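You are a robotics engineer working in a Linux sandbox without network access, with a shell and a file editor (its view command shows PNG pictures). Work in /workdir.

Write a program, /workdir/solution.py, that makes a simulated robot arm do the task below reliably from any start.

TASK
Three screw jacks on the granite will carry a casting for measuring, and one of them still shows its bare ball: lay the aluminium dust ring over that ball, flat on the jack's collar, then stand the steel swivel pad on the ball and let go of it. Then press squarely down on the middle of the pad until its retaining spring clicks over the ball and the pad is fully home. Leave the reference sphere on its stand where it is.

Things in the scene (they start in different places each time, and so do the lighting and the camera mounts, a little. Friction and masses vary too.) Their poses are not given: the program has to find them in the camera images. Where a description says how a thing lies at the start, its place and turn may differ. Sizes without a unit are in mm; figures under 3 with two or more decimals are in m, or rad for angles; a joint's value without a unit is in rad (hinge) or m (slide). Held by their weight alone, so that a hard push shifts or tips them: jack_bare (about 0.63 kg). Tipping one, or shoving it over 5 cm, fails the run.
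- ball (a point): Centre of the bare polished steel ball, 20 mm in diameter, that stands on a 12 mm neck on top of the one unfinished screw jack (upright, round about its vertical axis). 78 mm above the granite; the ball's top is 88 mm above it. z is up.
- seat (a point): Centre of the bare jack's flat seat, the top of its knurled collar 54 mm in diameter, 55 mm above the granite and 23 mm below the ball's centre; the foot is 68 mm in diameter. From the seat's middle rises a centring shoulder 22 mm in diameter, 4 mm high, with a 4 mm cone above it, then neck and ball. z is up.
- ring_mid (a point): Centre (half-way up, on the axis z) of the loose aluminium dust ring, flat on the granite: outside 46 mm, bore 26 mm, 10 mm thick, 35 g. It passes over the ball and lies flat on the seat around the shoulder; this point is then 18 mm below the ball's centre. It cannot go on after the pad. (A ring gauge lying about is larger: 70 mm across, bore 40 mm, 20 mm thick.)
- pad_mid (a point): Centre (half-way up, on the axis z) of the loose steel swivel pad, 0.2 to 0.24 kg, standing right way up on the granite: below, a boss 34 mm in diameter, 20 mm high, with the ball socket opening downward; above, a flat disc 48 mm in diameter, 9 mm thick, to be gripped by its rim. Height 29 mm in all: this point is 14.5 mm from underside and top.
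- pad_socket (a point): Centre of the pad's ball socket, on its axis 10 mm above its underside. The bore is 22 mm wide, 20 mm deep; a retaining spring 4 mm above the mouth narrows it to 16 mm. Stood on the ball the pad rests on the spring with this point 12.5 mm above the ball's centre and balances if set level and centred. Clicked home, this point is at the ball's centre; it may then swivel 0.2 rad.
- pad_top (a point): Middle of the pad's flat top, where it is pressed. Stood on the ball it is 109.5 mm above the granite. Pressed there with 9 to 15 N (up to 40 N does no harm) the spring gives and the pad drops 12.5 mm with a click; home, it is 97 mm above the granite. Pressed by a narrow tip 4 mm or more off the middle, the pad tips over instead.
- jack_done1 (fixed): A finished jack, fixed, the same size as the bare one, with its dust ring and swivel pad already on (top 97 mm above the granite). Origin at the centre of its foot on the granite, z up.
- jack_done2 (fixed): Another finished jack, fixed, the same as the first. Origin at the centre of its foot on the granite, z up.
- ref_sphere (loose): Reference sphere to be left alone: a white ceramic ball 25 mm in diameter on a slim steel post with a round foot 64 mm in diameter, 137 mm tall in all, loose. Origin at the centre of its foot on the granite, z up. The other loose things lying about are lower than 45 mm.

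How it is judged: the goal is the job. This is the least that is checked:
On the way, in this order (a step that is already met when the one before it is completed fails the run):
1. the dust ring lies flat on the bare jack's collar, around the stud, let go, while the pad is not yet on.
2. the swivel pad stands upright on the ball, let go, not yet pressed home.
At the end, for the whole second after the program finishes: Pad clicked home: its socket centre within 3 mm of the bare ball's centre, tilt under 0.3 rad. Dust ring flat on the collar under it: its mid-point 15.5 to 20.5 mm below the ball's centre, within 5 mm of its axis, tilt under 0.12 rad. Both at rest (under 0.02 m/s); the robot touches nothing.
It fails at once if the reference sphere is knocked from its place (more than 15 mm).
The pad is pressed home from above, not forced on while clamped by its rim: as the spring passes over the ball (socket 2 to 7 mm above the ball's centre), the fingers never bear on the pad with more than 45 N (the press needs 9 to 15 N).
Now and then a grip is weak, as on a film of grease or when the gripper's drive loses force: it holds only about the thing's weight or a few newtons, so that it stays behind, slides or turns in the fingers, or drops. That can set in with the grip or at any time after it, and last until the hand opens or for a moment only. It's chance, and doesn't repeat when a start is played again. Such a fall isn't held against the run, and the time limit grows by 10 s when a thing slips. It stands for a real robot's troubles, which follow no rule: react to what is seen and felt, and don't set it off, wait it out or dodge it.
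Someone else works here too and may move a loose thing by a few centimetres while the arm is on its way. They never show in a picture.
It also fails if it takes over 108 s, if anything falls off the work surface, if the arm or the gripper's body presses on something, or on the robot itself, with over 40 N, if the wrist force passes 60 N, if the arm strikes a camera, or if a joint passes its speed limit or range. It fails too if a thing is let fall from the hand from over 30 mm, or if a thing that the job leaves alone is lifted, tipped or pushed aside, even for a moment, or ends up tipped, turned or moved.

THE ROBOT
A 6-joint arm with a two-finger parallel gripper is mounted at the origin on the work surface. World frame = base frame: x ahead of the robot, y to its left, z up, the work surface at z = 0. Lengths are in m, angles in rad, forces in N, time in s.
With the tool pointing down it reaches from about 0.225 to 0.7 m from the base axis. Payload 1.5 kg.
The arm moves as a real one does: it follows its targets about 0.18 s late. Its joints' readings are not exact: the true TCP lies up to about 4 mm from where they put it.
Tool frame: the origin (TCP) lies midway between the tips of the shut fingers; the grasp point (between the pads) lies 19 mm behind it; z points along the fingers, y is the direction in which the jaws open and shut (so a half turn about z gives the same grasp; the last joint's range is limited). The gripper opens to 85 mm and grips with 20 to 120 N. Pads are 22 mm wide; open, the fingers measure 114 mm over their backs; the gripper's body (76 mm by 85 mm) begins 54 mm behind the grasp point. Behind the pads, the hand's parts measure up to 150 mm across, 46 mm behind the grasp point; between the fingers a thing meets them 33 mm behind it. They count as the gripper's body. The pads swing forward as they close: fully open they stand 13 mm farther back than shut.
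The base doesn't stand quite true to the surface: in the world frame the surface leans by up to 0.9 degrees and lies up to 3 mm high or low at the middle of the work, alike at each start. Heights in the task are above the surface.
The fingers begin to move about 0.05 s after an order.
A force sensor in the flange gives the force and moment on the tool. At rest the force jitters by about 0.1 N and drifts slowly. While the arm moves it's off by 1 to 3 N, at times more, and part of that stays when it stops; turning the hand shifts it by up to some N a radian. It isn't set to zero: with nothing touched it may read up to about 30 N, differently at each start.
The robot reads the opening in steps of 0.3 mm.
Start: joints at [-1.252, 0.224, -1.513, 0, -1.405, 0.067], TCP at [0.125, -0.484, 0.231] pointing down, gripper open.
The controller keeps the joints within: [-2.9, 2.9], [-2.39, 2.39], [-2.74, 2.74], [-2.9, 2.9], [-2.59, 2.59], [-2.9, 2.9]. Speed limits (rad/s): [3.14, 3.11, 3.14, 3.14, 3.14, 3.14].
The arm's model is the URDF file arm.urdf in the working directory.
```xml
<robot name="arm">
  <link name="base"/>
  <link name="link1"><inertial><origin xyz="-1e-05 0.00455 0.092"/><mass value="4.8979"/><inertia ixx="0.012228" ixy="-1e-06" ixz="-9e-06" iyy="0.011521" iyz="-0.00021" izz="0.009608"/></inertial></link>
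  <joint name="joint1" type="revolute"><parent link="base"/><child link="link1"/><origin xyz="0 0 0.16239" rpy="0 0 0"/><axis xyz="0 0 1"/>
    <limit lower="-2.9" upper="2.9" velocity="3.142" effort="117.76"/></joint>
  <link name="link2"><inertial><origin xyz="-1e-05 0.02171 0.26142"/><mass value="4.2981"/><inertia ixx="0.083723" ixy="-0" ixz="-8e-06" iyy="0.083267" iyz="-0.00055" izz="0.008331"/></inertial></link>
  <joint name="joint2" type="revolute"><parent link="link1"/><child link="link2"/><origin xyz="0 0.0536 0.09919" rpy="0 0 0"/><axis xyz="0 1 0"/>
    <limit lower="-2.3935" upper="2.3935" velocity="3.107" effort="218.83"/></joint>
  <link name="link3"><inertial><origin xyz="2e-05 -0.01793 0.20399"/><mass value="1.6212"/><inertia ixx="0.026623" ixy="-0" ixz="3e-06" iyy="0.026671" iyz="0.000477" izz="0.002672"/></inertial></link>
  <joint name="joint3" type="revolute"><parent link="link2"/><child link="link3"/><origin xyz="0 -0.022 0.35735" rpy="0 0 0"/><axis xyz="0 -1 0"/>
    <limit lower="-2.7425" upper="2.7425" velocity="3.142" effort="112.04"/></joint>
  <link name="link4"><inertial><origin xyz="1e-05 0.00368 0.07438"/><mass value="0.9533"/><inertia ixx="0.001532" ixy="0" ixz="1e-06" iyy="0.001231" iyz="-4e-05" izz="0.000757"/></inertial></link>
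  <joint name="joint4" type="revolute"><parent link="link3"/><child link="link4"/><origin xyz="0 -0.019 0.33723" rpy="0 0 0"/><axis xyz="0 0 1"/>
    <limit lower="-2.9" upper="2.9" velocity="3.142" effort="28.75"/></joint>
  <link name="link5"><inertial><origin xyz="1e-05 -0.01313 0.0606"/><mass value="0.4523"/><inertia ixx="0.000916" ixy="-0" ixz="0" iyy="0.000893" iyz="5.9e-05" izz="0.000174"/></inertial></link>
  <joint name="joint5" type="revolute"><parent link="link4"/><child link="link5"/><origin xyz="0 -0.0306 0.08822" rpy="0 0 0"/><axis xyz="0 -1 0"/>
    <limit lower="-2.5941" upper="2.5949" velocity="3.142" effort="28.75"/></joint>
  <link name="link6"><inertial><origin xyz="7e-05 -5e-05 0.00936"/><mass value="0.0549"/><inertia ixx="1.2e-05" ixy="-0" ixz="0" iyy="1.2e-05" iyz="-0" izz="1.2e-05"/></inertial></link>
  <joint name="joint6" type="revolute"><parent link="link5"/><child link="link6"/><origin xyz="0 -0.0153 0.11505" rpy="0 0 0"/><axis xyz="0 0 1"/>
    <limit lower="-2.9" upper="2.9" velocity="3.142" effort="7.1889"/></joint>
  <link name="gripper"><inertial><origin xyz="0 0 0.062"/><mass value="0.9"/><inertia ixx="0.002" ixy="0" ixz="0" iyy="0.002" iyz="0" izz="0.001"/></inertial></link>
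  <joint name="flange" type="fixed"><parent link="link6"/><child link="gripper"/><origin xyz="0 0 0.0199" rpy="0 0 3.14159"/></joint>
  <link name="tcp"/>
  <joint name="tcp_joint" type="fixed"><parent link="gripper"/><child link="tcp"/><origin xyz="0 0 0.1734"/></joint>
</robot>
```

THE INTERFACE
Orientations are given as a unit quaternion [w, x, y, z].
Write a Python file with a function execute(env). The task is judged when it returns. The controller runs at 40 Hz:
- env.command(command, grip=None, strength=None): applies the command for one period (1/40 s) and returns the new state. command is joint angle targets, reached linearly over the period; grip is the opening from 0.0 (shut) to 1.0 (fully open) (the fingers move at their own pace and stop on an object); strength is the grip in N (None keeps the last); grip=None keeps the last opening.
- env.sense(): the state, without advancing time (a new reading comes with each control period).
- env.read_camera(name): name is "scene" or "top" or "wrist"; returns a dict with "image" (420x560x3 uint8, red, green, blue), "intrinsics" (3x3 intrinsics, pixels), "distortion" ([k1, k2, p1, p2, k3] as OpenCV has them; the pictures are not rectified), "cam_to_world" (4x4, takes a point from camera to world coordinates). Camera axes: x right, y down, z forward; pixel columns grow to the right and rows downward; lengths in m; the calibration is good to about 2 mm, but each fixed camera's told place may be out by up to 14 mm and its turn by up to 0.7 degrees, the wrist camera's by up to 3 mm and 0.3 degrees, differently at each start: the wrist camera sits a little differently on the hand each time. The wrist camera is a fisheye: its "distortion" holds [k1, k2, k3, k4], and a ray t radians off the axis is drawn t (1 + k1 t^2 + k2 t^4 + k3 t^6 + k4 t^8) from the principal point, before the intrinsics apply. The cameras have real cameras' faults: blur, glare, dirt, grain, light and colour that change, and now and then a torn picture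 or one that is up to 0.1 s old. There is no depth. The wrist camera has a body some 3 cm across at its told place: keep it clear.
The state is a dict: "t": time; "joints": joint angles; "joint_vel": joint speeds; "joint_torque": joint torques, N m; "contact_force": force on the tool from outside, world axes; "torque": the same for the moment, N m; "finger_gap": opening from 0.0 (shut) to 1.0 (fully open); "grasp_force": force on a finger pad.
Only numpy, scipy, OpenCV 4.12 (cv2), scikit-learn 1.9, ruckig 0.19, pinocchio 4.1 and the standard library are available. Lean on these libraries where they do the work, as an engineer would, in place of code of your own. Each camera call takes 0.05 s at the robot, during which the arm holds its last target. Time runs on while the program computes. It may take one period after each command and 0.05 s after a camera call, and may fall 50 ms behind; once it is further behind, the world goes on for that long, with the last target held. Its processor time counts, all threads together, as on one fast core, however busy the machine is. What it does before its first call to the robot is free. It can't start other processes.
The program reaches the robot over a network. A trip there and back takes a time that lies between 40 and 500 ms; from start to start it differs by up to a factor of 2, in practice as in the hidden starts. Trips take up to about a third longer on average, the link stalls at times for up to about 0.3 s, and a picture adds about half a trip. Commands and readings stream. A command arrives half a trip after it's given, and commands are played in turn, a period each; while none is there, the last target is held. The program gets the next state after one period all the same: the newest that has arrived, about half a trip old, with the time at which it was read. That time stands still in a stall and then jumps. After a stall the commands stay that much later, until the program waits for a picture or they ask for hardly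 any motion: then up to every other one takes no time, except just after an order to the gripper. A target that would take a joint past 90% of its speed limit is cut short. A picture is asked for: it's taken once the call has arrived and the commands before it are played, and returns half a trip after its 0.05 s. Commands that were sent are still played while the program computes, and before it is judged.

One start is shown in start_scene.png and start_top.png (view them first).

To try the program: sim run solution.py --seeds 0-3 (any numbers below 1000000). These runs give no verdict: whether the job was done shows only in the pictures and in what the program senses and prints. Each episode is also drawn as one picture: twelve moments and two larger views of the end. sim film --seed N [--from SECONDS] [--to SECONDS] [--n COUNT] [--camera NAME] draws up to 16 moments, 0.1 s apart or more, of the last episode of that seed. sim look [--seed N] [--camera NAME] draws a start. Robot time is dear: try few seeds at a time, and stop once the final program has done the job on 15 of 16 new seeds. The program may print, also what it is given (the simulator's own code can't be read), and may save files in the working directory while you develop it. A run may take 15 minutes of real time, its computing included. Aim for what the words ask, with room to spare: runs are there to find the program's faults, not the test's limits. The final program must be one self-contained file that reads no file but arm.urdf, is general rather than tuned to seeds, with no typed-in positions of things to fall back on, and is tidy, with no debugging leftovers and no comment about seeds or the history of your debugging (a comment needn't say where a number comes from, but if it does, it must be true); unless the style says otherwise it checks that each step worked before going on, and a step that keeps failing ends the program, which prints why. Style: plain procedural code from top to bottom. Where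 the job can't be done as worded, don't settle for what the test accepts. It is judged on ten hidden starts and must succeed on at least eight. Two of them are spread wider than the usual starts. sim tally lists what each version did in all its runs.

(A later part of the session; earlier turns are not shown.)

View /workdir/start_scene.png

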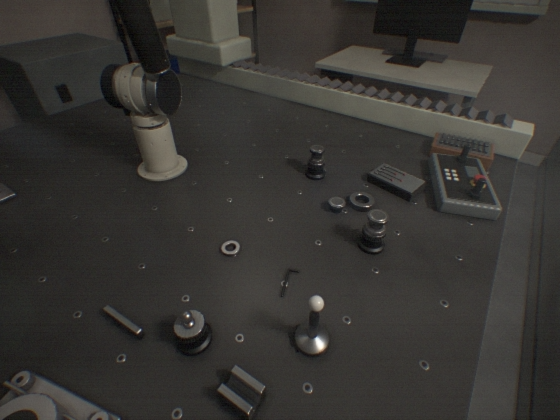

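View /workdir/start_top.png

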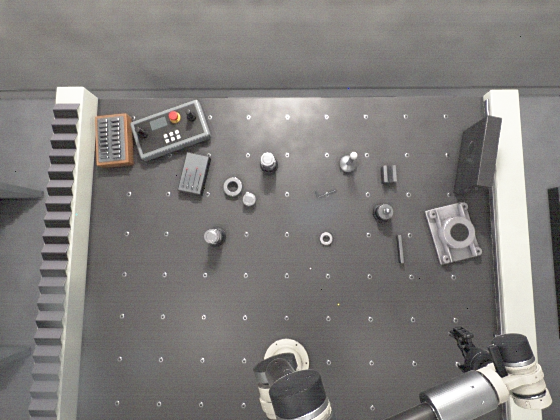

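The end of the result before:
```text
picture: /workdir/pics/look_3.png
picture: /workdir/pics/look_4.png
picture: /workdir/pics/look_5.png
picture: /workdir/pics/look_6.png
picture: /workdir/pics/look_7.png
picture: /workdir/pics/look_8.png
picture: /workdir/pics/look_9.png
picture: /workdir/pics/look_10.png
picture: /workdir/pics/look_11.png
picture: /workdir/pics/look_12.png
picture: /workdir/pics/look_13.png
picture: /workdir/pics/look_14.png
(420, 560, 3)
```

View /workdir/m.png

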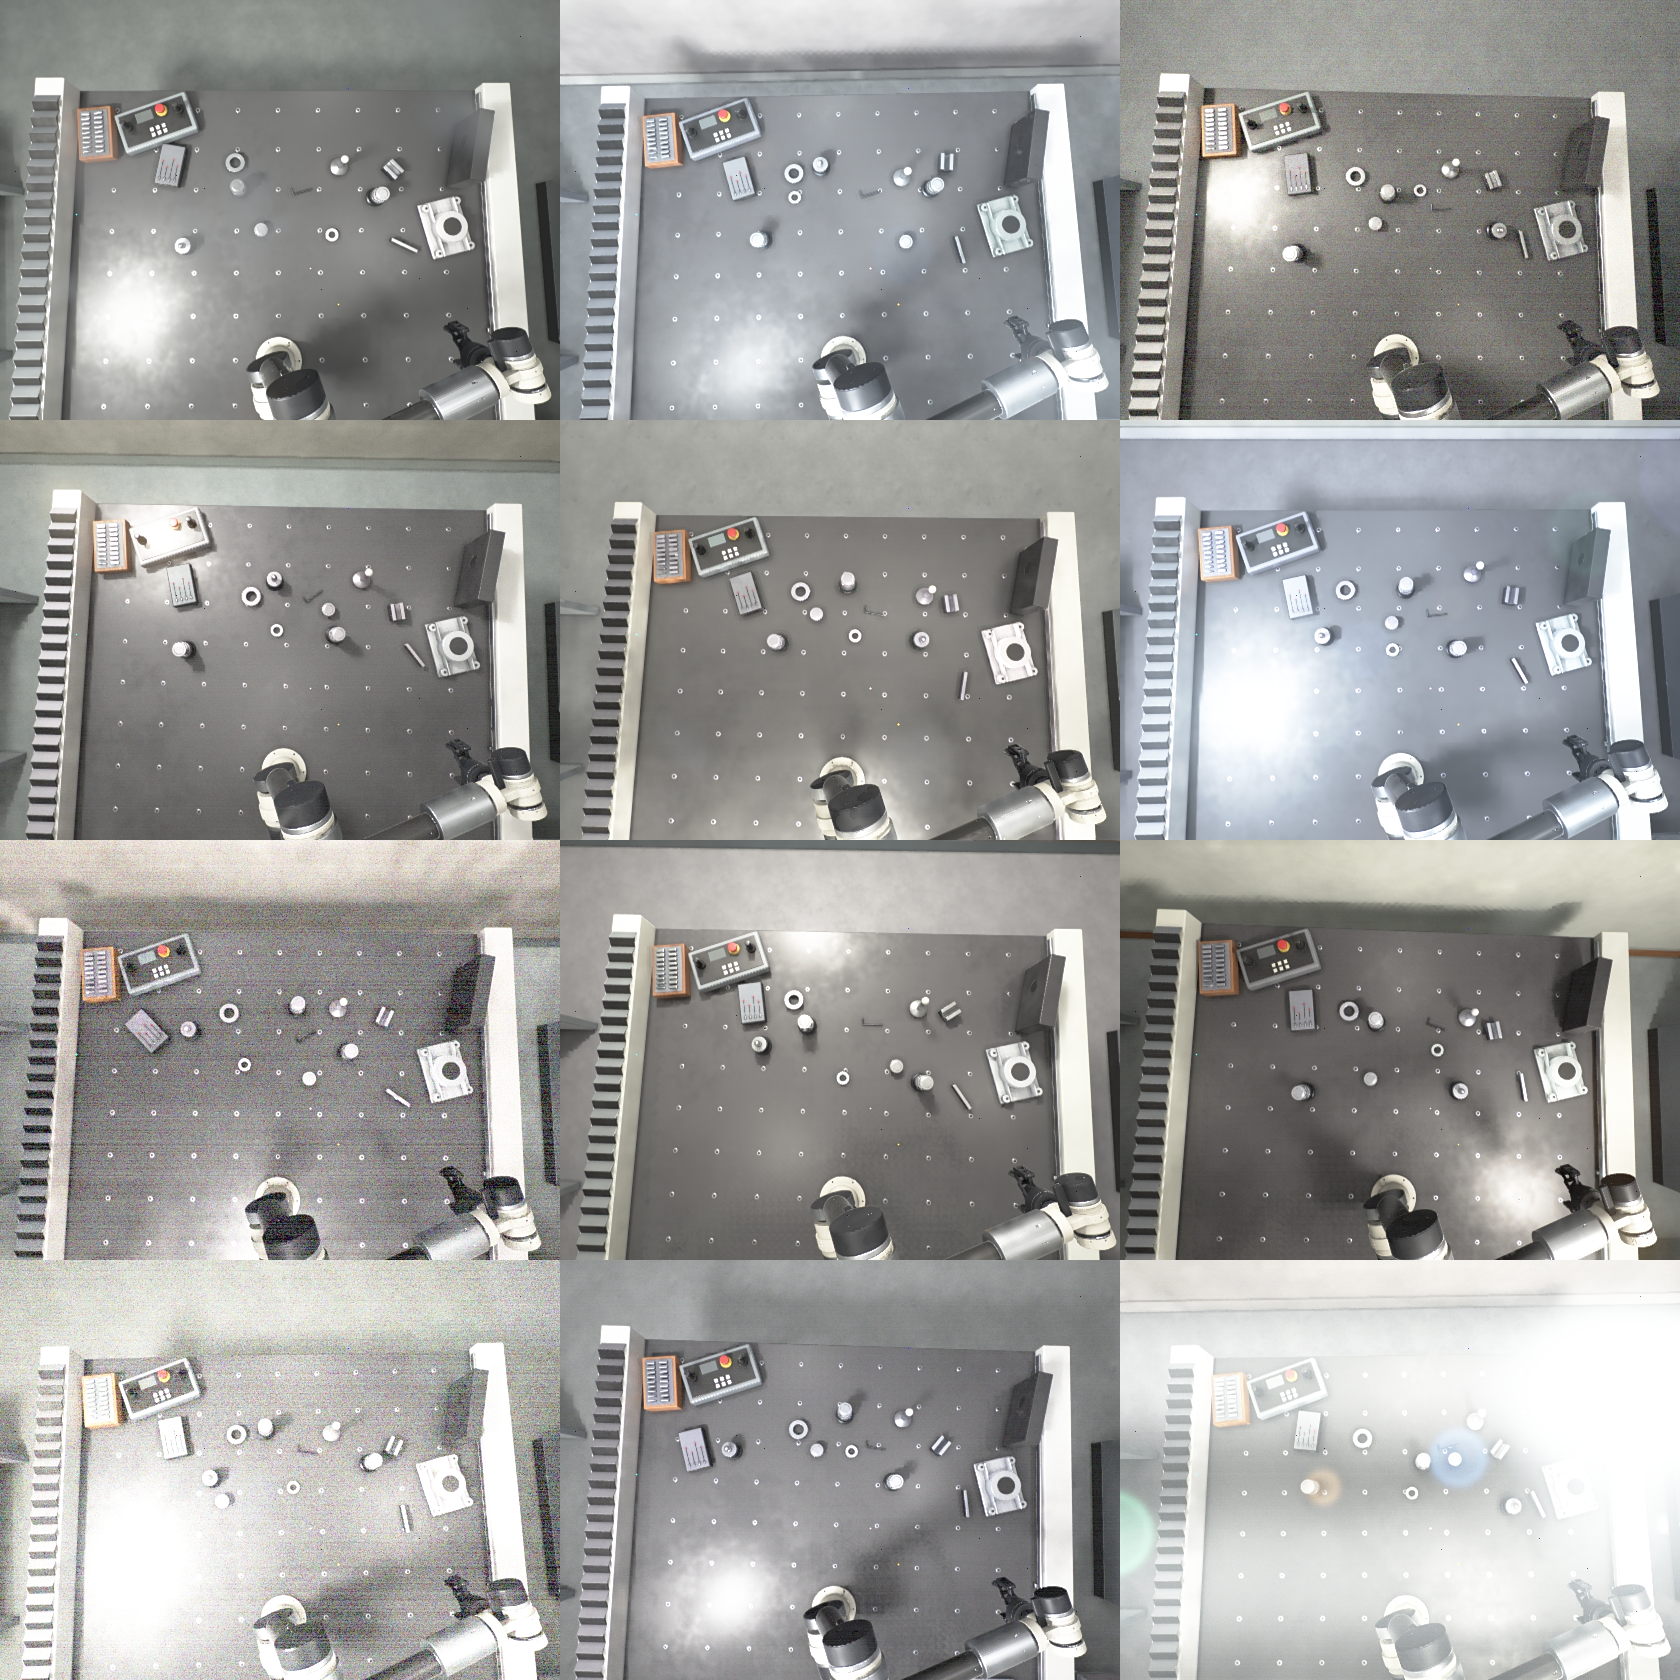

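```bash
mkdir -p /workdir/dev /workdir/data; cd /workdir; cat > dev/probe.py <<'E'
import numpy as np, pinocchio as pin, time, os
np.set_printoptions(precision=4,suppress=True,linewidth=150)
M=pin.buildModelFromUrdf('arm.urdf');D=M.createData();F=M.getFrameId('tcp')
def fk(q):
    pin.framesForwardKinematics(M,D,np.array(q,float));return D.oMf[F].homogeneous.copy()
def execute(env):
    s=env.sense();print(s); print(os.getcwd(), [a for a in dir(env) if a[0]!='_'])
    T=fk(s['joints']);print(T)
    for n in ['top','scene','wrist']:
        c=env.read_camera(n);print(n,env.sense()['t'],{k:v for k,v in c.items() if k!='image'})
    print(np.linalg.inv(T)@c['cam_to_world'])
    for i in range(10):
        s=env.command(s['joints']); print(s['t'],s['joints'],s['contact_force'],s['torque'])
E
sim run dev/probe.py --seeds 0
```

```text
seed 0: ran (3.26 s)
  peaks (forces smoothed over 0.04 s; joint_speed as a share of its limit): {'wrist_N': 0.02, 'joint_speed': 0.0}
  printed:
    {'t': 0.0, 'joints': array([-1.2524,  0.2244, -1.5139,  0.0001, -1.4046,  0.0666]), 'joint_vel': array([ 0.001 , -0.0004, -0.0015, -0.0009, -0.0012,  0.0004]), 'joint_torque': array([ -0.0288, -18.1938,  12.6878,  -0.5946,  -0.003 ,   0.0022]), 'contact_force': array([  4.6438,   8.7569, -14.6571]), 'torque': array([ 0.3006, -0.0208,  0.0836]), 'grasp_force': 0.0, 'finger_gap': 1.0016861826697891}
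    /workdir ['PlanningError', 'command', 'read_camera', 'sense']
    [[ 0.2491 -0.9685 -0.0003  0.1245]
     [-0.9685 -0.2491  0.0012 -0.484 ]
     [-0.0012 -0.     -1.      0.2307]
     [ 0.      0.      0.      1.    ]]
    top 0.3333 {'intrinsics': array([[334.5125,   0.    , 280.725 ],
           [  0.    , 334.5125, 208.45  ],
           [  0.    ,   0.    ,   1.    ]]), 'distortion': array([0., 0., 0., 0., 0.]), 'cam_to_world': array([[-0.013 , -0.9954,  0.0951,  0.4208],
           [-0.9999,  0.0135,  0.0044, -0.0138],
           [-0.0057, -0.095 , -0.9955,  1.2135],
           [ 0.    ,  0.    ,  0.    ,  1.    ]])}
    scene 0.8583 {'intrinsics': array([[303.6075,   0.    , 281.7342],
           [  0.    , 303.6075, 205.93  ],
           [  0.    ,   0.    ,   1.    ]]), 'distortion': array([0., 0., 0., 0., 0.]), 'cam_to_world': array([[ 0.8468,  0.344 , -0.4058,  0.8269],
           [ 0.532 , -0.5435,  0.6493, -0.4998],
           [ 0.0028, -0.7657, -0.6432,  0.5744],
           [ 0.    ,  0.    ,  0.    ,  1.    ]])}
    wrist 1.3333 {'intrinsics': array([[151.3458,   0.    , 279.5   ],
           [  0.    , 151.3458, 209.5   ],
           [  0.    ,   0.    ,   1.    ]]), 'distortion': array([ 0.1158, -0.0274,  0.    ,  0.    ]), 'cam_to_world': array([[-0.9687, -0.2387, -0.0684,  0.1339],
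           [-0.2483,  0.9312,  0.2669, -0.5551],
           [ 0.    ,  0.2755, -0.9613,  0.3737],
           [ 0.    ,  0.    ,  0.    ,  1.    ]])}
    [[-0.0009 -0.9616 -0.2743  0.0711]
     [ 1.     -0.0009 -0.0002  0.0086]
     [-0.0001 -0.2743  0.9616 -0.1431]
     [ 0.      0.      0.      1.    ]]
    1.3583 [-1.2524  0.2244 -1.5139  0.0001 -1.4046  0.0666] [  4.5902   8.6182 -14.7569] [ 0.3023 -0.0178  0.0885]
    1.3833 [-1.2524  0.2244 -1.5139  0.0001 -1.4046  0.0666] [  4.5511   8.6418 -14.6136] [ 0.2952 -0.0267  0.0836]
    1.425 [-1.2524  0.2244 -1.5139  0.0001 -1.4046  0.0666] [  4.6863   9.0096 -14.7109] [ 0.3023 -0.0306  0.0838]
    1.45 [-1.2524  0.2244 -1.5139  0.0001 -1.4046  0.0666] [  4.5875   8.7725 -14.5533] [ 0.3033 -0.0211  0.0838]
    1.475 [-1.2524  0.2244 -1.5139  0.0001 -1.4046  0.0666] [  4.5416   8.6562 -14.8615] [ 0.2945 -0.0191  0.0858]
    1.4833 [-1.2524  0.2244 -1.5139  0.0001 -1.4046  0.0666] [  4.4719   8.7011 -14.5541] [ 0.3029 -0.0182  0.0886]
    1.5083 [-1.2524  0.2244 -1.5139  0.0001 -1.4046  0.0666] [  4.8968   8.8599 -14.7395] [ 0.3076 -0.0247  0.0816]
    1.5333 [-1.2524  0.2244 -1.5139  0.0001 -1.4046  0.0666] [  4.6441   8.7837 -14.5782] [ 0.296  -0.0193  0.077 ]
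    1.5583 [-1.2524  0.2244 -1.5139  0.0001 -1.4046  0.0666] [  4.5422   8.6106 -14.8793] [ 0.3049 -0.0229  0.0783]
    1.6167 [-1.2524  0.2244 -1.5139  0.0001 -1.4046  0.0666] [  4.5905   8.498  -14.6571] [ 0.308  -0.0269  0.0888]
seed 0 drawn, picture: /workdir/pics/film_1_0.png
1 run
```

```bash
cd /workdir; cat > dev/survey.py <<'E'
import numpy as np, pinocchio as pin, time, os, pickle
np.set_printoptions(precision=4,suppress=True,linewidth=150)
M=pin.buildModelFromUrdf('arm.urdf');D=M.createData();F=M.getFrameId('tcp')
def fk(q):
    pin.framesForwardKinematics(M,D,np.array(q,float));return D.oMf[F].homogeneous.copy()
def down(yaw):
    c,s=np.cos(yaw),np.sin(yaw);return np.array([[c,s,0],[s,-c,0],[0,0,-1.]])
def ik(p,R,q):
    q=q.copy()
    for i in range(30):
        T=fk(q);e=np.r_[p-T[:3,3],pin.log3(R@T[:3,:3].T)]
        if np.abs(e).max()<1e-6:break
        q+=np.linalg.solve(pin.computeFrameJacobian(M,D,q,F,pin.LOCAL_WORLD_ALIGNED),e)
    return q
def execute(env):
    s=env.sense();q=s['joints'].copy();T=fk(q)
    cur=np.r_[T[:3,3],np.arctan2(T[1,0],T[0,0])]
    out=[];log=[]
    for n in ['top','scene']:
        c=env.read_camera(n);c['name']=n;out.append(c)
    for az in [-.75,-.25,.25,.75]:
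        g=np.array([.37*np.cos(az),.37*np.sin(az),.18,az]);N=44
        for i in range(1,N+17):
            u=min(i/N,1);u=u**3*(10-15*u+6*u*u);p=cur+(g-cur)*u
            q=ik(p[:3],down(p[3]),q);s=env.command(q);log.append((q,s))
        cur=g
        c=env.read_camera('wrist');c['name']='wrist';c['state']=env.sense();c['q']=q;out.append(c)
    n=len([f for f in os.listdir('data') if f.startswith('sv')])
    key='%08x'%(hash(tuple(np.round(out[0]['cam_to_world'].ravel(),6)))&0xffffffff)
    pickle.dump((out,log),open(f'data/sv_{key}.pkl','wb'));print(key)
E
time sim run dev/survey.py --seeds 0-2,6,9,11 || echo fail
```

```text
seed 0: ran (10.42 s)
  peaks (forces smoothed over 0.04 s; joint_speed as a share of its limit): {'wrist_N': 1.45, 'joint_speed': 0.32}
  printed:
    6af6aa6c
seed 1: ran (9.68 s)
  peaks (forces smoothed over 0.04 s; joint_speed as a share of its limit): {'wrist_N': 1.12, 'joint_speed': 0.32}
  printed:
    28d86697
seed 2: ran (9.83 s)
  peaks (forces smoothed over 0.04 s; joint_speed as a share of its limit): {'wrist_N': 1.13, 'joint_speed': 0.32}
  printed:
    e5240d10
seed 6: ran (11.08 s)
  peaks (forces smoothed over 0.04 s; joint_speed as a share of its limit): {'wrist_N': 1.13, 'joint_speed': 0.32}
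  printed:
    a158629e
seed 9: ran (10.65 s)
  peaks (forces smoothed over 0.04 s; joint_speed as a share of its limit): {'wrist_N': 1.16, 'joint_speed': 0.32}
  printed:
    f4ee684b
seed 11: ran (10.52 s)
  peaks (forces smoothed over 0.04 s; joint_speed as a share of its limit): {'wrist_N': 1.4, 'joint_speed': 0.31}
  printed:
    b9eb8fa5
seed 0 drawn, picture: /workdir/pics/film_7_0.png
seed 1 drawn, picture: /workdir/pics/film_7_1.png
seed 2 drawn, picture: /workdir/pics/film_7_2.png
seed 6 drawn, picture: /workdir/pics/film_7_6.png
seed 9 drawn, picture: /workdir/pics/film_7_9.png
seed 11 drawn, picture: /workdir/pics/film_7_11.png
6 run

real	0m25.483s
user	0m0.018s
sys	0m0.013s
```

```bash
cd /workdir; cat > dev/v1.py <<'E'
import pickle,cv2,numpy as np,sys
sys.path.insert(0,'dev')
from survey import *
keys='6af6aa6c 28d86697 e5240d10 a158629e f4ee684b b9eb8fa5'.split()
rows=[]
for k in keys:
    out,log=pickle.load(open(f'data/sv_{k}.pkl','rb'))
    rows.append(np.hstack([c['image'][:300,60:500,::-1] for c in out[2:]]))
    for c in out[2:]:
        X=np.linalg.inv(fk(c['state']['joints']))@c['cam_to_world']
        print(k,X[:3,3]*1000,X[:3,2],(fk(c['state']['joints'])-fk(c['q']))[:3,3]*1000,c['state']['contact_force'],c['intrinsics'][0,0],c['distortion'])
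cv2.imwrite('m.png',np.vstack(rows))
for q,s in log[50:125:2]: print(round(s['t'],3),(fk(s['joints'])-fk(q))[:3,3]*1000,s['contact_force'])
E
python dev/v1.py
```

View /workdir/m.png

```text
6af6aa6c [  71.1558    9.0502 -143.0872] [-0.2747 -0.0003  0.9615] [-0.1851 -0.2163  0.001 ] [ -0.7801   7.8375 -14.7931] 151.34583333333333 [ 0.1158 -0.0274  0.      0.    ]
6af6aa6c [  70.6521    8.9084 -143.0129] [-0.2744 -0.0004  0.9616] [-0.3085 -0.1451 -0.0902] [ -4.6822   5.5197 -14.9724] 151.34583333333333 [ 0.1158 -0.0274  0.      0.    ]
6af6aa6c [  70.9513    8.8406 -143.0993] [-0.2743 -0.0003  0.9617] [-0.0238 -0.2041 -0.0013] [ -6.679    1.3986 -14.8676] 151.34583333333333 [ 0.1158 -0.0274  0.      0.    ]
6af6aa6c [  70.9237    8.9413 -143.114 ] [-0.2742 -0.0004  0.9617] [ 0.0471 -0.1302 -0.0089] [ -5.882   -3.8849 -14.8271] 151.34583333333333 [ 0.1158 -0.0274  0.      0.    ]
28d86697 [  71.1363    8.965  -143.0871] [-0.2746 -0.0003  0.9616] [-0.2375 -0.2858 -0.0012] [ 3.0985 -5.3888 -3.9253] 151.34583333333333 [ 0.1158 -0.0274  0.      0.    ]
28d86697 [  70.771     8.8805 -143.0276] [-0.2744 -0.0004  0.9616] [-0.2783 -0.1277 -0.0828] [ 3.3054 -2.3443 -4.1167] 151.34583333333333 [ 0.1158 -0.0274  0.      0.    ]
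28d86697 [  70.9495    8.8224 -143.1023] [-0.2743 -0.0003  0.9617] [-0.0333 -0.2566 -0.002 ] [ 2.1183  0.0109 -4.0936] 151.34583333333333 [ 0.1158 -0.0274  0.      0.    ]
28d86697 [  70.9692    8.8252 -143.1067] [-0.2743 -0.0003  0.9617] [ 0.0831 -0.2172 -0.003 ] [ 0.3784  1.8457 -3.6155] 151.34583333333333 [ 0.1158 -0.0274  0.      0.    ]
e5240d10 [  71.1547    9.0412 -143.0747] [-0.2747 -0.0003  0.9615] [-0.2089 -0.2444 -0.0003] [ -0.2285  -2.3252 -12.7015] 151.34583333333333 [ 0.1158 -0.0274  0.      0.    ]
e5240d10 [  70.7827    8.8593 -143.0245] [-0.2744 -0.0003  0.9616] [-0.2912 -0.138  -0.0854] [ -0.3558  -0.9147 -12.1657] 151.34583333333333 [ 0.1158 -0.0274  0.      0.    ]
e5240d10 [  70.9534    8.8632 -143.1019] [-0.2743 -0.0003  0.9617] [-0.0271 -0.1939 -0.001 ] [ -1.1836  -0.6719 -12.6772] 151.34583333333333 [ 0.1158 -0.0274  0.      0.    ]
e5240d10 [  70.9687    8.818  -143.1017] [-0.2743 -0.0003  0.9617] [ 0.0894 -0.2243 -0.0018] [ -2.197   -0.1032 -12.554 ] 151.34583333333333 [ 0.1158 -0.0274  0.      0.    ]
a158629e [  71.1733    9.1619 -143.0828] [-0.2747 -0.0004  0.9615] [-0.1531 -0.1819  0.0027] [-7.773  11.6456  1.5255] 151.34583333333333 [ 0.1158 -0.0274  0.      0.    ]
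a158629e [  70.6611    8.9672 -143.004 ] [-0.2744 -0.0004  0.9616] [-0.2206 -0.1018 -0.073 ] [-10.6374  10.844    1.2435] 151.34583333333333 [ 0.1158 -0.0274  0.      0.    ]
a158629e [  70.9287    8.9131 -143.1115] [-0.2743 -0.0003  0.9617] [-0.0242 -0.1521 -0.0118] [-11.9087   8.2591   1.7804] 151.34583333333333 [ 0.1158 -0.0274  0.      0.    ]
a158629e [  70.9339    8.9336 -143.1137] [-0.2742 -0.0004  0.9617] [ 0.0479 -0.1314 -0.0077] [-11.9279   5.3962   1.3423] 151.34583333333333 [ 0.1158 -0.0274  0.      0.    ]
f4ee684b [  71.1463    9.0663 -143.0779] [-0.2746 -0.0003  0.9616] [-0.1648 -0.1871 -0.0006] [-4.8248 -0.9933 -6.6032] 151.34583333333333 [ 0.1158 -0.0274  0.      0.    ]
f4ee684b [  70.7193    8.932  -143.0083] [-0.2744 -0.0004  0.9616] [-0.2324 -0.1087 -0.0752] [-5.936   0.4086 -6.6184] 151.34583333333333 [ 0.1158 -0.0274  0.      0.    ]
f4ee684b [  70.9551    8.8627 -143.1005] [-0.2743 -0.0003  0.9617] [-0.0207 -0.2002 -0.0028] [-7.2922  0.8197 -6.826 ] 151.34583333333333 [ 0.1158 -0.0274  0.      0.    ]
f4ee684b [  70.9269    8.8886 -143.1024] [-0.2743 -0.0003  0.9617] [ 0.0556 -0.1734 -0.0123] [-8.882   1.4293 -6.6292] 151.34583333333333 [ 0.1158 -0.0274  0.      0.    ]
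b9eb8fa5 [  71.1639    9.1009 -143.0752] [-0.2747 -0.0003  0.9615] [-0.179  -0.2098  0.0021] [-5.4015  4.1961 -4.7449] 151.34583333333333 [ 0.1158 -0.0274  0.      0.    ]
b9eb8fa5 [  70.3657    9.0891 -143.0287] [-0.2743 -0.0006  0.9616] [-0.6119 -0.2405 -0.1547] [-4.5419  5.1418 -5.0898] 151.34583333333333 [ 0.1158 -0.0274  0.      0.    ]
b9eb8fa5 [  70.938     8.837  -143.0987] [-0.2743 -0.0003  0.9617] [-0.033  -0.2062 -0.0059] [-3.5229  6.4826 -5.5003] 151.34583333333333 [ 0.1158 -0.0274  0.      0.    ]
b9eb8fa5 [  70.907     8.8836 -143.0971] [-0.2743 -0.0003  0.9617] [ 0.0407 -0.1592 -0.0142] [-4.3214  7.2184 -5.0921] 151.34583333333333 [ 0.1158 -0.0274  0.      0.    ]
2.108 [-39.0887 -63.0943  13.7588] [-5.2504  4.8719 -3.8828]
2.217 [-20.4691 -33.0058   7.2835] [-5.3509  3.5904 -6.6402]
2.25 [-16.0039 -25.6305   5.6785] [-5.7492  4.5427 -4.8489]
2.3 [-10.5631 -16.5504   3.6919] [-4.9048  3.6766 -4.6524]
2.375 [-5.1208 -7.4272  1.6908] [-4.2341  5.1642 -5.4211]
2.95 [-0.1644 -0.1956  0.0007] [-5.4296  4.2228 -4.5812]
2.983 [-0.3746 -0.6018  0.0033] [-5.4295  4.6145 -4.6456]
3.033 [-1.1637 -2.0692  0.0018] [-5.4201  4.1235 -4.7311]
3.058 [-2.8137 -5.102   0.0026] [-5.4851  4.4692 -4.963 ]
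3.083 [-5.453  -9.9376  0.0033] [-5.4822  4.2313 -4.8448]
3.133 [ -9.1216 -16.6668   0.0007] [-5.454   4.2514 -5.1352]
3.242 [-13.7922 -25.2422   0.0002] [-5.4433  4.2533 -5.0377]
3.292 [-19.413  -35.5312   0.002 ] [-5.6125  3.997  -5.0497]
3.35 [-25.8032 -47.2353  -0.0021] [-5.8398  4.0134 -5.223 ]
3.392 [-32.75   -59.9613  -0.003 ] [-5.6061  4.0257 -4.9928]
3.442 [-40.0011 -73.2348  -0.0107] [-5.2462  3.8968 -5.2726]
3.467 [-47.3606 -86.7143  -0.0182] [-5.3655  4.0083 -4.5285]
3.517 [-54.2168 -99.3117  -0.038 ] [-6.0127  3.6238 -4.3975]
3.6 [ -59.2121 -108.6121   -0.099 ] [-5.9411  2.9958 -4.9481]
3.65 [ -63.3351 -116.3762   -0.1327] [-6.0651  4.5621 -4.3547]
3.7 [ -65.7061 -121.05     -0.1475] [-6.8009  4.7821 -4.8004]
3.717 [ -69.1077 -127.4175   -0.1458] [-6.6081  4.4524 -5.4198]
3.717 [ -72.7982 -134.1728   -0.1458] [-6.6081  4.4524 -5.4198]
3.717 [ -75.4491 -139.0253   -0.1458] [-6.6081  4.4524 -5.4198]
3.717 [ -77.1152 -142.075    -0.1458] [-6.6081  4.4524 -5.4198]
3.933 [-52.6185 -99.521    0.0603] [-4.6515  4.5805 -5.3589]
3.983 [-45.9988 -87.6449   0.1363] [-4.5268  5.4303 -4.6504]
4.033 [-39.4232 -75.5651   0.1773] [-3.1405  5.726  -4.867 ]
4.1 [-33.4651 -63.6443   0.1753] [-3.936   4.7146 -5.9292]
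4.142 [-31.409  -59.2564   0.1708] [-5.4024  5.1878 -6.5988]
4.192 [-29.7339 -55.5695   0.1703] [-5.842   3.8382 -6.2064]
4.242 [-27.4355 -50.3267   0.1687] [-5.5348  4.5185 -6.3028]
4.292 [-24.3404 -42.7773  -0.0076] [-5.3279  4.67   -6.7513]
4.342 [-20.7433 -34.0531  -0.5276] [-4.38    4.75   -5.9166]
4.392 [-16.5875 -25.514   -0.7183] [-3.5194  6.4366 -5.5567]
4.975 [-0.5005 -0.2399 -0.1285] [-4.4179  4.5543 -5.1707]
5.025 [-0.393  -0.7099 -0.1064] [-4.4464  5.2267 -5.3648]
5.1 [-0.2708 -2.3808 -0.0809] [-4.9349  4.8425 -5.2509]
```

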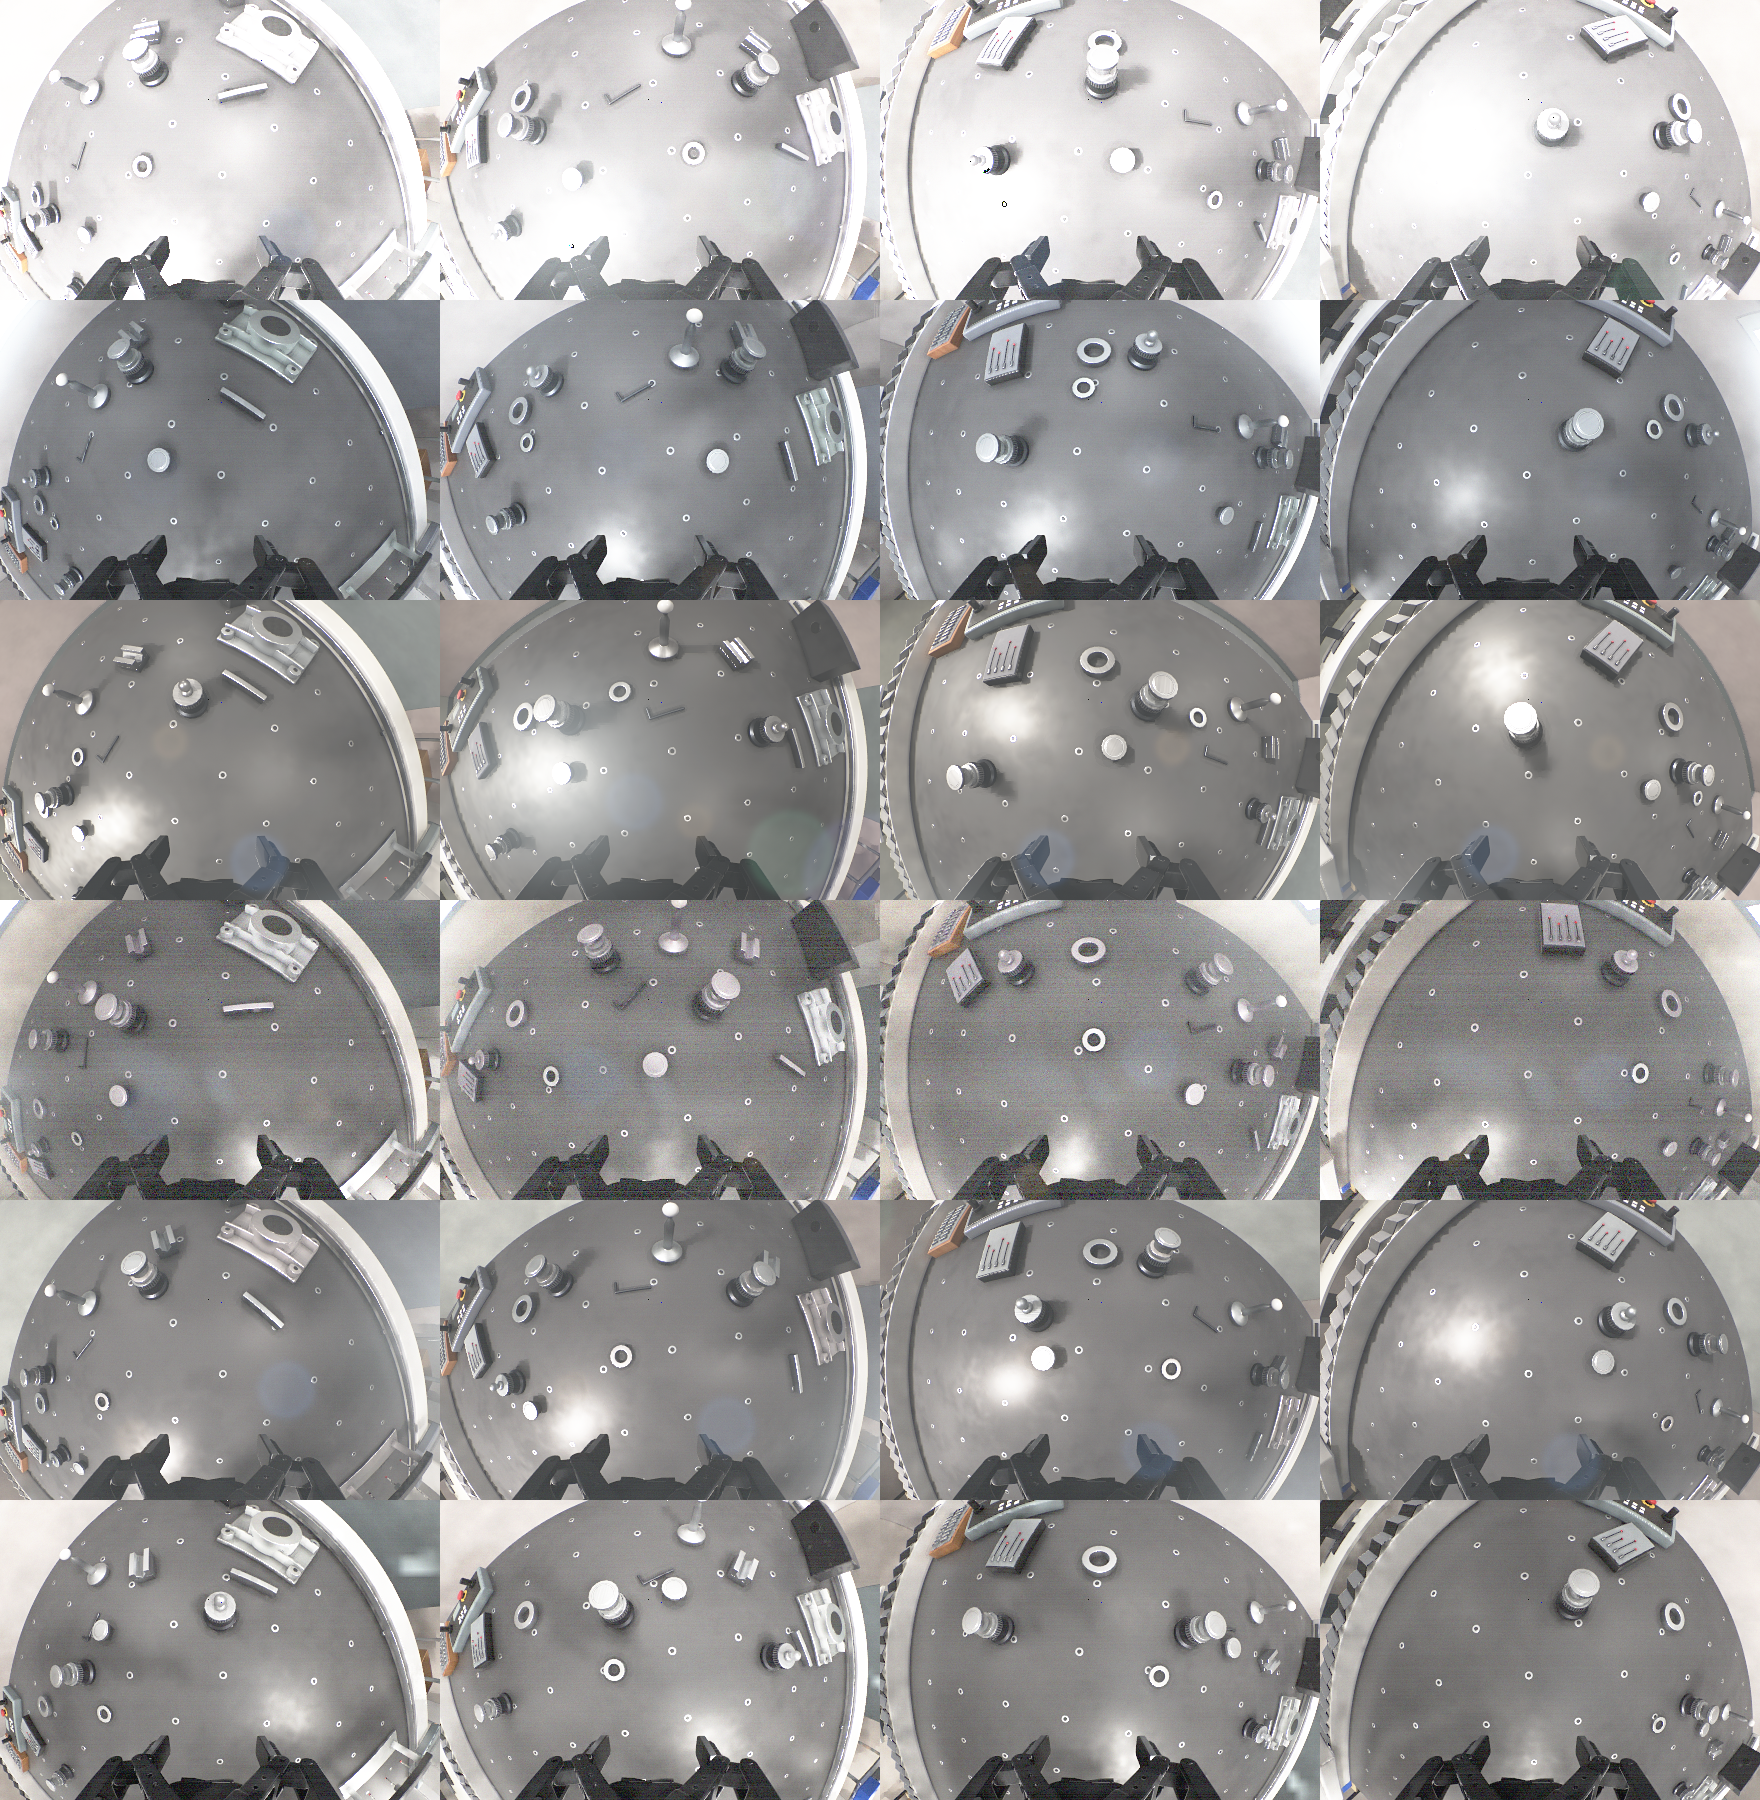

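```bash
cd /workdir; cat > dev/det.py <<'E'
import pickle,cv2,numpy as np,sys,time
from scipy import ndimage
def project(view,P):
    T=view['cam_to_world'];c=(P-T[:3,3])@T[:3,:3]
    r=np.hypot(c[...,0],c[...,1])+1e-12;t=np.arctan2(r,c[...,2]);k=view['distortion'];K=view['intrinsics'];t2=t*t
    d=t*(1+t2*(k[0]+t2*(k[1]+t2*(k[2]+t2*k[3]))))/r
    return np.stack([K[0,0]*d*c[...,0]+K[0,2],K[1,1]*d*c[...,1]+K[1,2]],-1)
CELL=.002
xs=np.arange(.15,.75,CELL);ys=np.arange(-.55,.55,CELL)
X,Y=np.meshgrid(xs,ys,indexing='ij')
MOD={'ring':[(.023,.010),(.013,.010)],'pad':[(.024,.029)],'jack':[(.027,.055),(.010,.078)],'done':[(.024,.097)],'gauge':[(.035,.02),(.02,.02)],'ref':[(.032,.004),(.0125,.1245)]}
def circ(view,r,h):
    uv=project(view,np.stack([X,Y,np.full_like(X,h)],-1)).astype(np.float32)
    g=cv2.remap(view['gray'],uv,None,cv2.INTER_LINEAR,borderMode=cv2.BORDER_REPLICATE)
    gx=cv2.Sobel(g,cv2.CV_32F,0,1,scale=1/8);gy=cv2.Sobel(g,cv2.CV_32F,1,0,scale=1/8)
    n=gx*gx+gy*gy+3.0**2
    m=int(r/CELL)+3;a,b=np.mgrid[-m:m+1,-m:m+1]*CELL;rr=np.hypot(a,b)+1e-9
    k=np.exp(-.5*((rr-r)/.0013)**2);k/=k.sum()
    return cv2.filter2D((gx*gx-gy*gy)/n,-1,k*(a*a-b*b)/rr**2)+cv2.filter2D(2*gx*gy/n,-1,k*2*a*b/rr**2)
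if __name__=='__main__':
  rows=[]
  for key in '6af6aa6c 28d86697 e5240d10 a158629e f4ee684b b9eb8fa5'.split():
    out,log=pickle.load(open(f'data/sv_{key}.pkl','rb'));V=out[2:]
    for v in V:v['gray']=cv2.GaussianBlur(v['image'].astype(np.float32).mean(2),(0,0),.7)
    t=time.time();print(key)
    v=V[1];uv=project(v,np.stack([X,Y,X*0],-1)).astype(np.float32)
    ims=[]
    Ws=[]
    for v in V:
        c=v['cam_to_world'][:3,3];Ws.append((c[2]**2/((X-c[0])**2+(Y-c[1])**2+c[2]**2))**3)
    best=np.argmax(Ws,0)
    ortho=sum((best==i)*cv2.remap(v['gray'],project(v,np.stack([X,Y,X*0],-1)).astype(np.float32),None,1) for i,v in enumerate(V))
    vis=cv2.cvtColor(ortho.astype(np.uint8),cv2.COLOR_GRAY2BGR)
    for name,cs in MOD.items():
        S=sum(w*cv2.dilate(sum(circ(v,*c) for c in cs)/len(cs),np.ones((3,3))) for v,w in zip(V,Ws))/sum(Ws)
        S=cv2.GaussianBlur(S,(0,0),1);res=[]
        for j in range(4):
            i=np.unravel_index(S.argmax(),S.shape);res.append('(%.3f %.3f) %.2f'%(X[i],Y[i],S[i]))
            if j<1+(name=='done'):cv2.putText(vis,name,(int(i[1]),int(i[0])),0,.45,(0,0,255));cv2.circle(vis,(int(i[1]),int(i[0])),2,(0,255,0),-1)
            S[np.hypot(X-X[i],Y-Y[i])<.03]=-1
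        print('  ',name,*res,sep='  ')
    print(time.time()-t);rows.append(vis)
  cv2.imwrite('m.png',np.vstack([np.hstack(rows[i:i+2]) for i in (0,2,4)]))
E
python dev/det.py
```

View /workdir/m.png

```text
6af6aa6c
    ring  (0.436 -0.190) 0.90  (0.714 0.164) 0.43  (0.674 -0.220) 0.40  (0.420 0.338) 0.32
    pad  (0.454 0.064) 0.77  (0.692 0.156) 0.55  (0.434 -0.192) 0.54  (0.656 -0.208) 0.49
    jack  (0.400 0.330) 0.51  (0.434 -0.174) 0.34  (0.600 0.140) 0.32  (0.572 -0.352) 0.30
    done  (0.572 -0.352) 0.79  (0.602 0.140) 0.66  (0.388 0.324) 0.56  (0.614 -0.194) 0.39
    gauge  (0.702 0.160) 0.71  (0.670 -0.212) 0.50  (0.434 -0.188) 0.43  (0.398 0.326) 0.39
    ref  (0.682 -0.220) 0.50  (0.608 0.140) 0.37  (0.410 0.336) 0.33  (0.714 0.170) 0.28
1.016564130783081
28d86697
    ring  (0.582 0.174) 0.93  (0.638 -0.222) 0.64  (0.680 0.174) 0.49  (0.416 -0.228) 0.43
    pad  (0.412 -0.232) 0.93  (0.670 0.172) 0.69  (0.570 0.172) 0.60  (0.622 -0.216) 0.47
    jack  (0.698 0.074) 0.47  (0.550 0.156) 0.37  (0.422 0.292) 0.31  (0.646 0.156) 0.28
    done  (0.426 0.290) 0.84  (0.606 -0.334) 0.71  (0.610 0.156) 0.54  (0.590 -0.198) 0.45
    gauge  (0.672 0.174) 0.92  (0.578 0.172) 0.54  (0.634 -0.220) 0.52  (0.412 -0.234) 0.47
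    ref  (0.654 -0.230) 0.60  (0.692 0.176) 0.32  (0.526 0.146) 0.30  (0.424 0.282) 0.30
0.9942123889923096
e5240d10
    ring  (0.600 -0.078) 0.95  (0.676 -0.178) 0.49  (0.660 0.166) 0.47  (0.478 0.084) 0.40
    pad  (0.474 0.084) 0.85  (0.646 0.158) 0.69  (0.588 -0.080) 0.56  (0.656 -0.174) 0.49
    jack  (0.454 -0.358) 0.57  (0.562 -0.088) 0.41  (0.368 0.378) 0.37  (0.616 0.152) 0.34
    done  (0.582 0.040) 0.88  (0.362 0.366) 0.84  (0.592 0.146) 0.54  (0.432 -0.350) 0.50
    gauge  (0.648 0.162) 0.92  (0.596 -0.078) 0.49  (0.666 -0.180) 0.46  (0.476 0.086) 0.37
    ref  (0.688 -0.192) 0.45  (0.378 0.394) 0.39  (0.666 0.166) 0.32  (0.538 -0.094) 0.29
0.9771831035614014
a158629e
    ring  (0.480 0.126) 0.96  (0.680 -0.214) 0.64  (0.680 0.190) 0.52  (0.432 -0.110) 0.36
    pad  (0.432 -0.110) 0.94  (0.668 0.184) 0.67  (0.476 0.124) 0.63  (0.666 -0.210) 0.47
    jack  (0.606 0.326) 0.52  (0.470 0.118) 0.36  (0.190 0.418) 0.31  (0.306 -0.532) 0.31
    done  (0.528 -0.248) 0.88  (0.694 -0.066) 0.83  (0.610 0.164) 0.54  (0.620 -0.190) 0.51
    gauge  (0.670 0.186) 0.92  (0.674 -0.210) 0.51  (0.478 0.124) 0.49  (0.436 -0.110) 0.39
    ref  (0.698 -0.218) 0.48  (0.466 0.116) 0.36  (0.678 0.188) 0.34  (0.432 -0.114) 0.34
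1.0335028171539307
f4ee684b
    ring  (0.468 -0.046) 0.95  (0.660 -0.186) 0.55  (0.680 0.160) 0.48  (0.422 0.218) 0.36
    pad  (0.422 0.212) 0.93  (0.666 0.158) 0.68  (0.462 -0.052) 0.54  (0.642 -0.182) 0.47
    jack  (0.508 0.252) 0.56  (0.458 -0.064) 0.36  (0.190 0.536) 0.30  (0.192 0.418) 0.29
    done  (0.686 0.050) 0.85  (0.550 -0.330) 0.81  (0.610 0.146) 0.52  (0.604 -0.176) 0.43
    gauge  (0.672 0.162) 0.93  (0.466 -0.048) 0.50  (0.654 -0.186) 0.49  (0.422 0.210) 0.39
    ref  (0.676 -0.198) 0.55  (0.688 0.170) 0.33  (0.588 0.140) 0.31  (0.452 0.008) 0.24
0.9886307716369629
b9eb8fa5
    ring  (0.444 -0.026) 0.94  (0.702 -0.264) 0.58  (0.656 0.162) 0.54  (0.578 -0.188) 0.41
    pad  (0.566 -0.184) 0.95  (0.650 0.158) 0.72  (0.398 -0.396) 0.58  (0.688 -0.256) 0.55
    jack  (0.394 -0.382) 0.64  (0.440 -0.046) 0.35  (0.500 0.342) 0.31  (0.554 -0.066) 0.31
    done  (0.556 -0.066) 0.91  (0.470 0.336) 0.88  (0.382 -0.370) 0.66  (0.594 0.142) 0.58
    gauge  (0.652 0.158) 0.95  (0.696 -0.258) 0.55  (0.564 -0.184) 0.51  (0.444 -0.026) 0.49
    ref  (0.704 -0.262) 0.37  (0.406 -0.394) 0.37  (0.658 0.158) 0.34  (0.576 0.138) 0.30
0.9621562957763672
```

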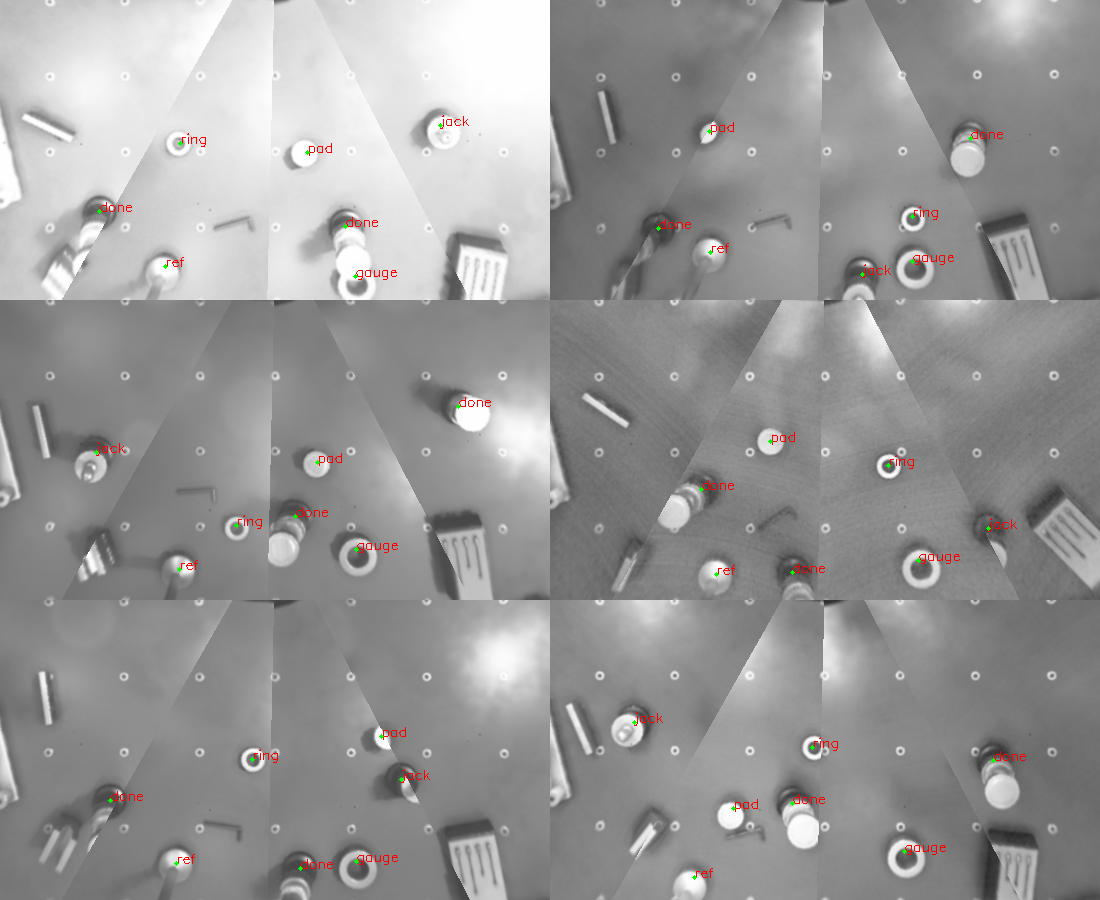

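```bash
cd /workdir; cat > dev/exp1.py <<'E'
import sys;sys.path.insert(0,'dev')
exec(open('dev/survey.py').read().split('def execute')[0])
exec(open('dev/det.py').read().split("if __name__")[0])
def execute(env):
    s=env.sense();q=s['joints'].copy();T=fk(q)
    cur=np.r_[T[:3,3],np.arctan2(T[1,0],T[0,0])]
    out=[];log=[];grip=1.
    def step(p,tag=''):
        nonlocal q,s,cur
        q=ik(p[:3],down(p[3]),q);s=env.command(q,grip,40);log.append((q,s,tag));cur=p.copy()
    def go(g,hold=20,tag=''):
        g=np.array(g,float);a=cur.copy()
        N=int(40*max(.5,np.linalg.norm((g-a)[:3])/.25,abs(g[3]-a[3])/1.0))
        for i in range(1,N+hold):
            u=min(i/N,1);u=u**3*(10-15*u+6*u*u);step(a+(g-a)*u,tag)
    def pic(tag):
        c=env.read_camera('wrist');c['name']=tag;c['state']=env.sense();c['q']=q;out.append(c);return c
    for az in [-.66,-.22,.22,.66]:
        go([.46*np.cos(az),.46*np.sin(az),.18,az]);pic('survey')
    Ws=[];P={}
    for v in out:
        v['gray']=cv2.GaussianBlur(v['image'].astype(np.float32).mean(2),(0,0),.7)
        c=v['cam_to_world'][:3,3];Ws.append((c[2]**2/((X-c[0])**2+(Y-c[1])**2+c[2]**2))**3)
    for name in ['jack','pad','ring']:
        cs=MOD[name]
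        S=sum(w*cv2.dilate(sum(circ(v,*c) for c in cs)/len(cs),np.ones((3,3))) for v,w in zip(out,Ws))/sum(Ws)
        S=cv2.GaussianBlur(S,(0,0),1);i=np.unravel_index(S.argmax(),S.shape);P[name]=np.array([X[i],Y[i],cs[0][1]])
    print(P)
    for name,p in P.items():
        az=np.arctan2(p[1],p[0]);go([*p[:2],.16,az],0)
        h=.105 if name=='jack' else .05
        for dy,back,z in [(0,0,h),(0,.06,h),(0,0,h+.06),(1.5,0,h+.01),(-1.5,0,h+.01),(0,0,h)]:
            if name!='jack' and dy: z=.075
            y=az+dy;go([p[0]-back*np.cos(y),p[1]-back*np.sin(y),z,y]);pic(name)
        if name=='pad':
            go([*p[:2],.012,az]);pic('padlow');grip=0.;go(cur,20,'close');pic('padheld');go([*p[:2],.04,az],tag='lift');pic('padheld');go([*p[:2],.0125,az]);grip=1.;go(cur,10,'open')
        if name!='ring':go([*p[:2],.16,az],0)
    grip=.75;go([*p[:2],.012,az]);f0=s['contact_force'][2]
    while s['contact_force'][2]-f0<3 and cur[2]>-.025: step(cur-[0,0,.004/40,0],'touch')
    for i in range(30):step(cur,'touch')
    go(cur+[0,0,.004,0],tag='touch');pic('ringlow');grip=0.;go(cur,20,'close');pic('ringheld');go(cur+[0,0,.04,0],tag='lift');pic('ringheld')
    go(cur-[0,0,.039,0]);grip=1.;go(cur,10);go(cur+[0,0,.05,0]);grip=0.;go(cur,20);pic('shut')
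    key='%08x'%(hash(tuple(np.round(out[0]['image'][100,100:120].ravel(),6)))&0xffffffff)
    pickle.dump((out,log,P),open(f'data/e1_{key}.pkl','wb'));print(key)
E
time sim run dev/exp1.py --seeds 0,6
```

```text
seed 0: stopped at 66.60 s: the force at the wrist passed 60 N (66.6 s, 0.47 s of it while the program computed)
  peaks (forces smoothed over 0.04 s; joint_speed as a share of its limit): {'wrist_N': 60.51, 'joint_speed': 0.57}
  printed:
    {'jack': array([0.4  , 0.328, 0.055]), 'pad': array([0.452, 0.062, 0.029]), 'ring': array([ 0.436, -0.19 ,  0.01 ])}
seed 6: stopped at 70.13 s: the force at the wrist passed 60 N (70.13 s, 0.47 s of it while the program computed)
  peaks (forces smoothed over 0.04 s; joint_speed as a share of its limit): {'wrist_N': 64.33, 'joint_speed': 0.57}
  printed:
    {'jack': array([0.606, 0.326, 0.055]), 'pad': array([ 0.43 , -0.11 ,  0.029]), 'ring': array([0.478, 0.126, 0.01 ])}
seed 0 drawn, picture: /workdir/pics/film_9_0.png
seed 6 drawn, picture: /workdir/pics/film_9_6.png
2 run

real	1m7.340s
user	0m0.031s
sys	0m0.004s
```

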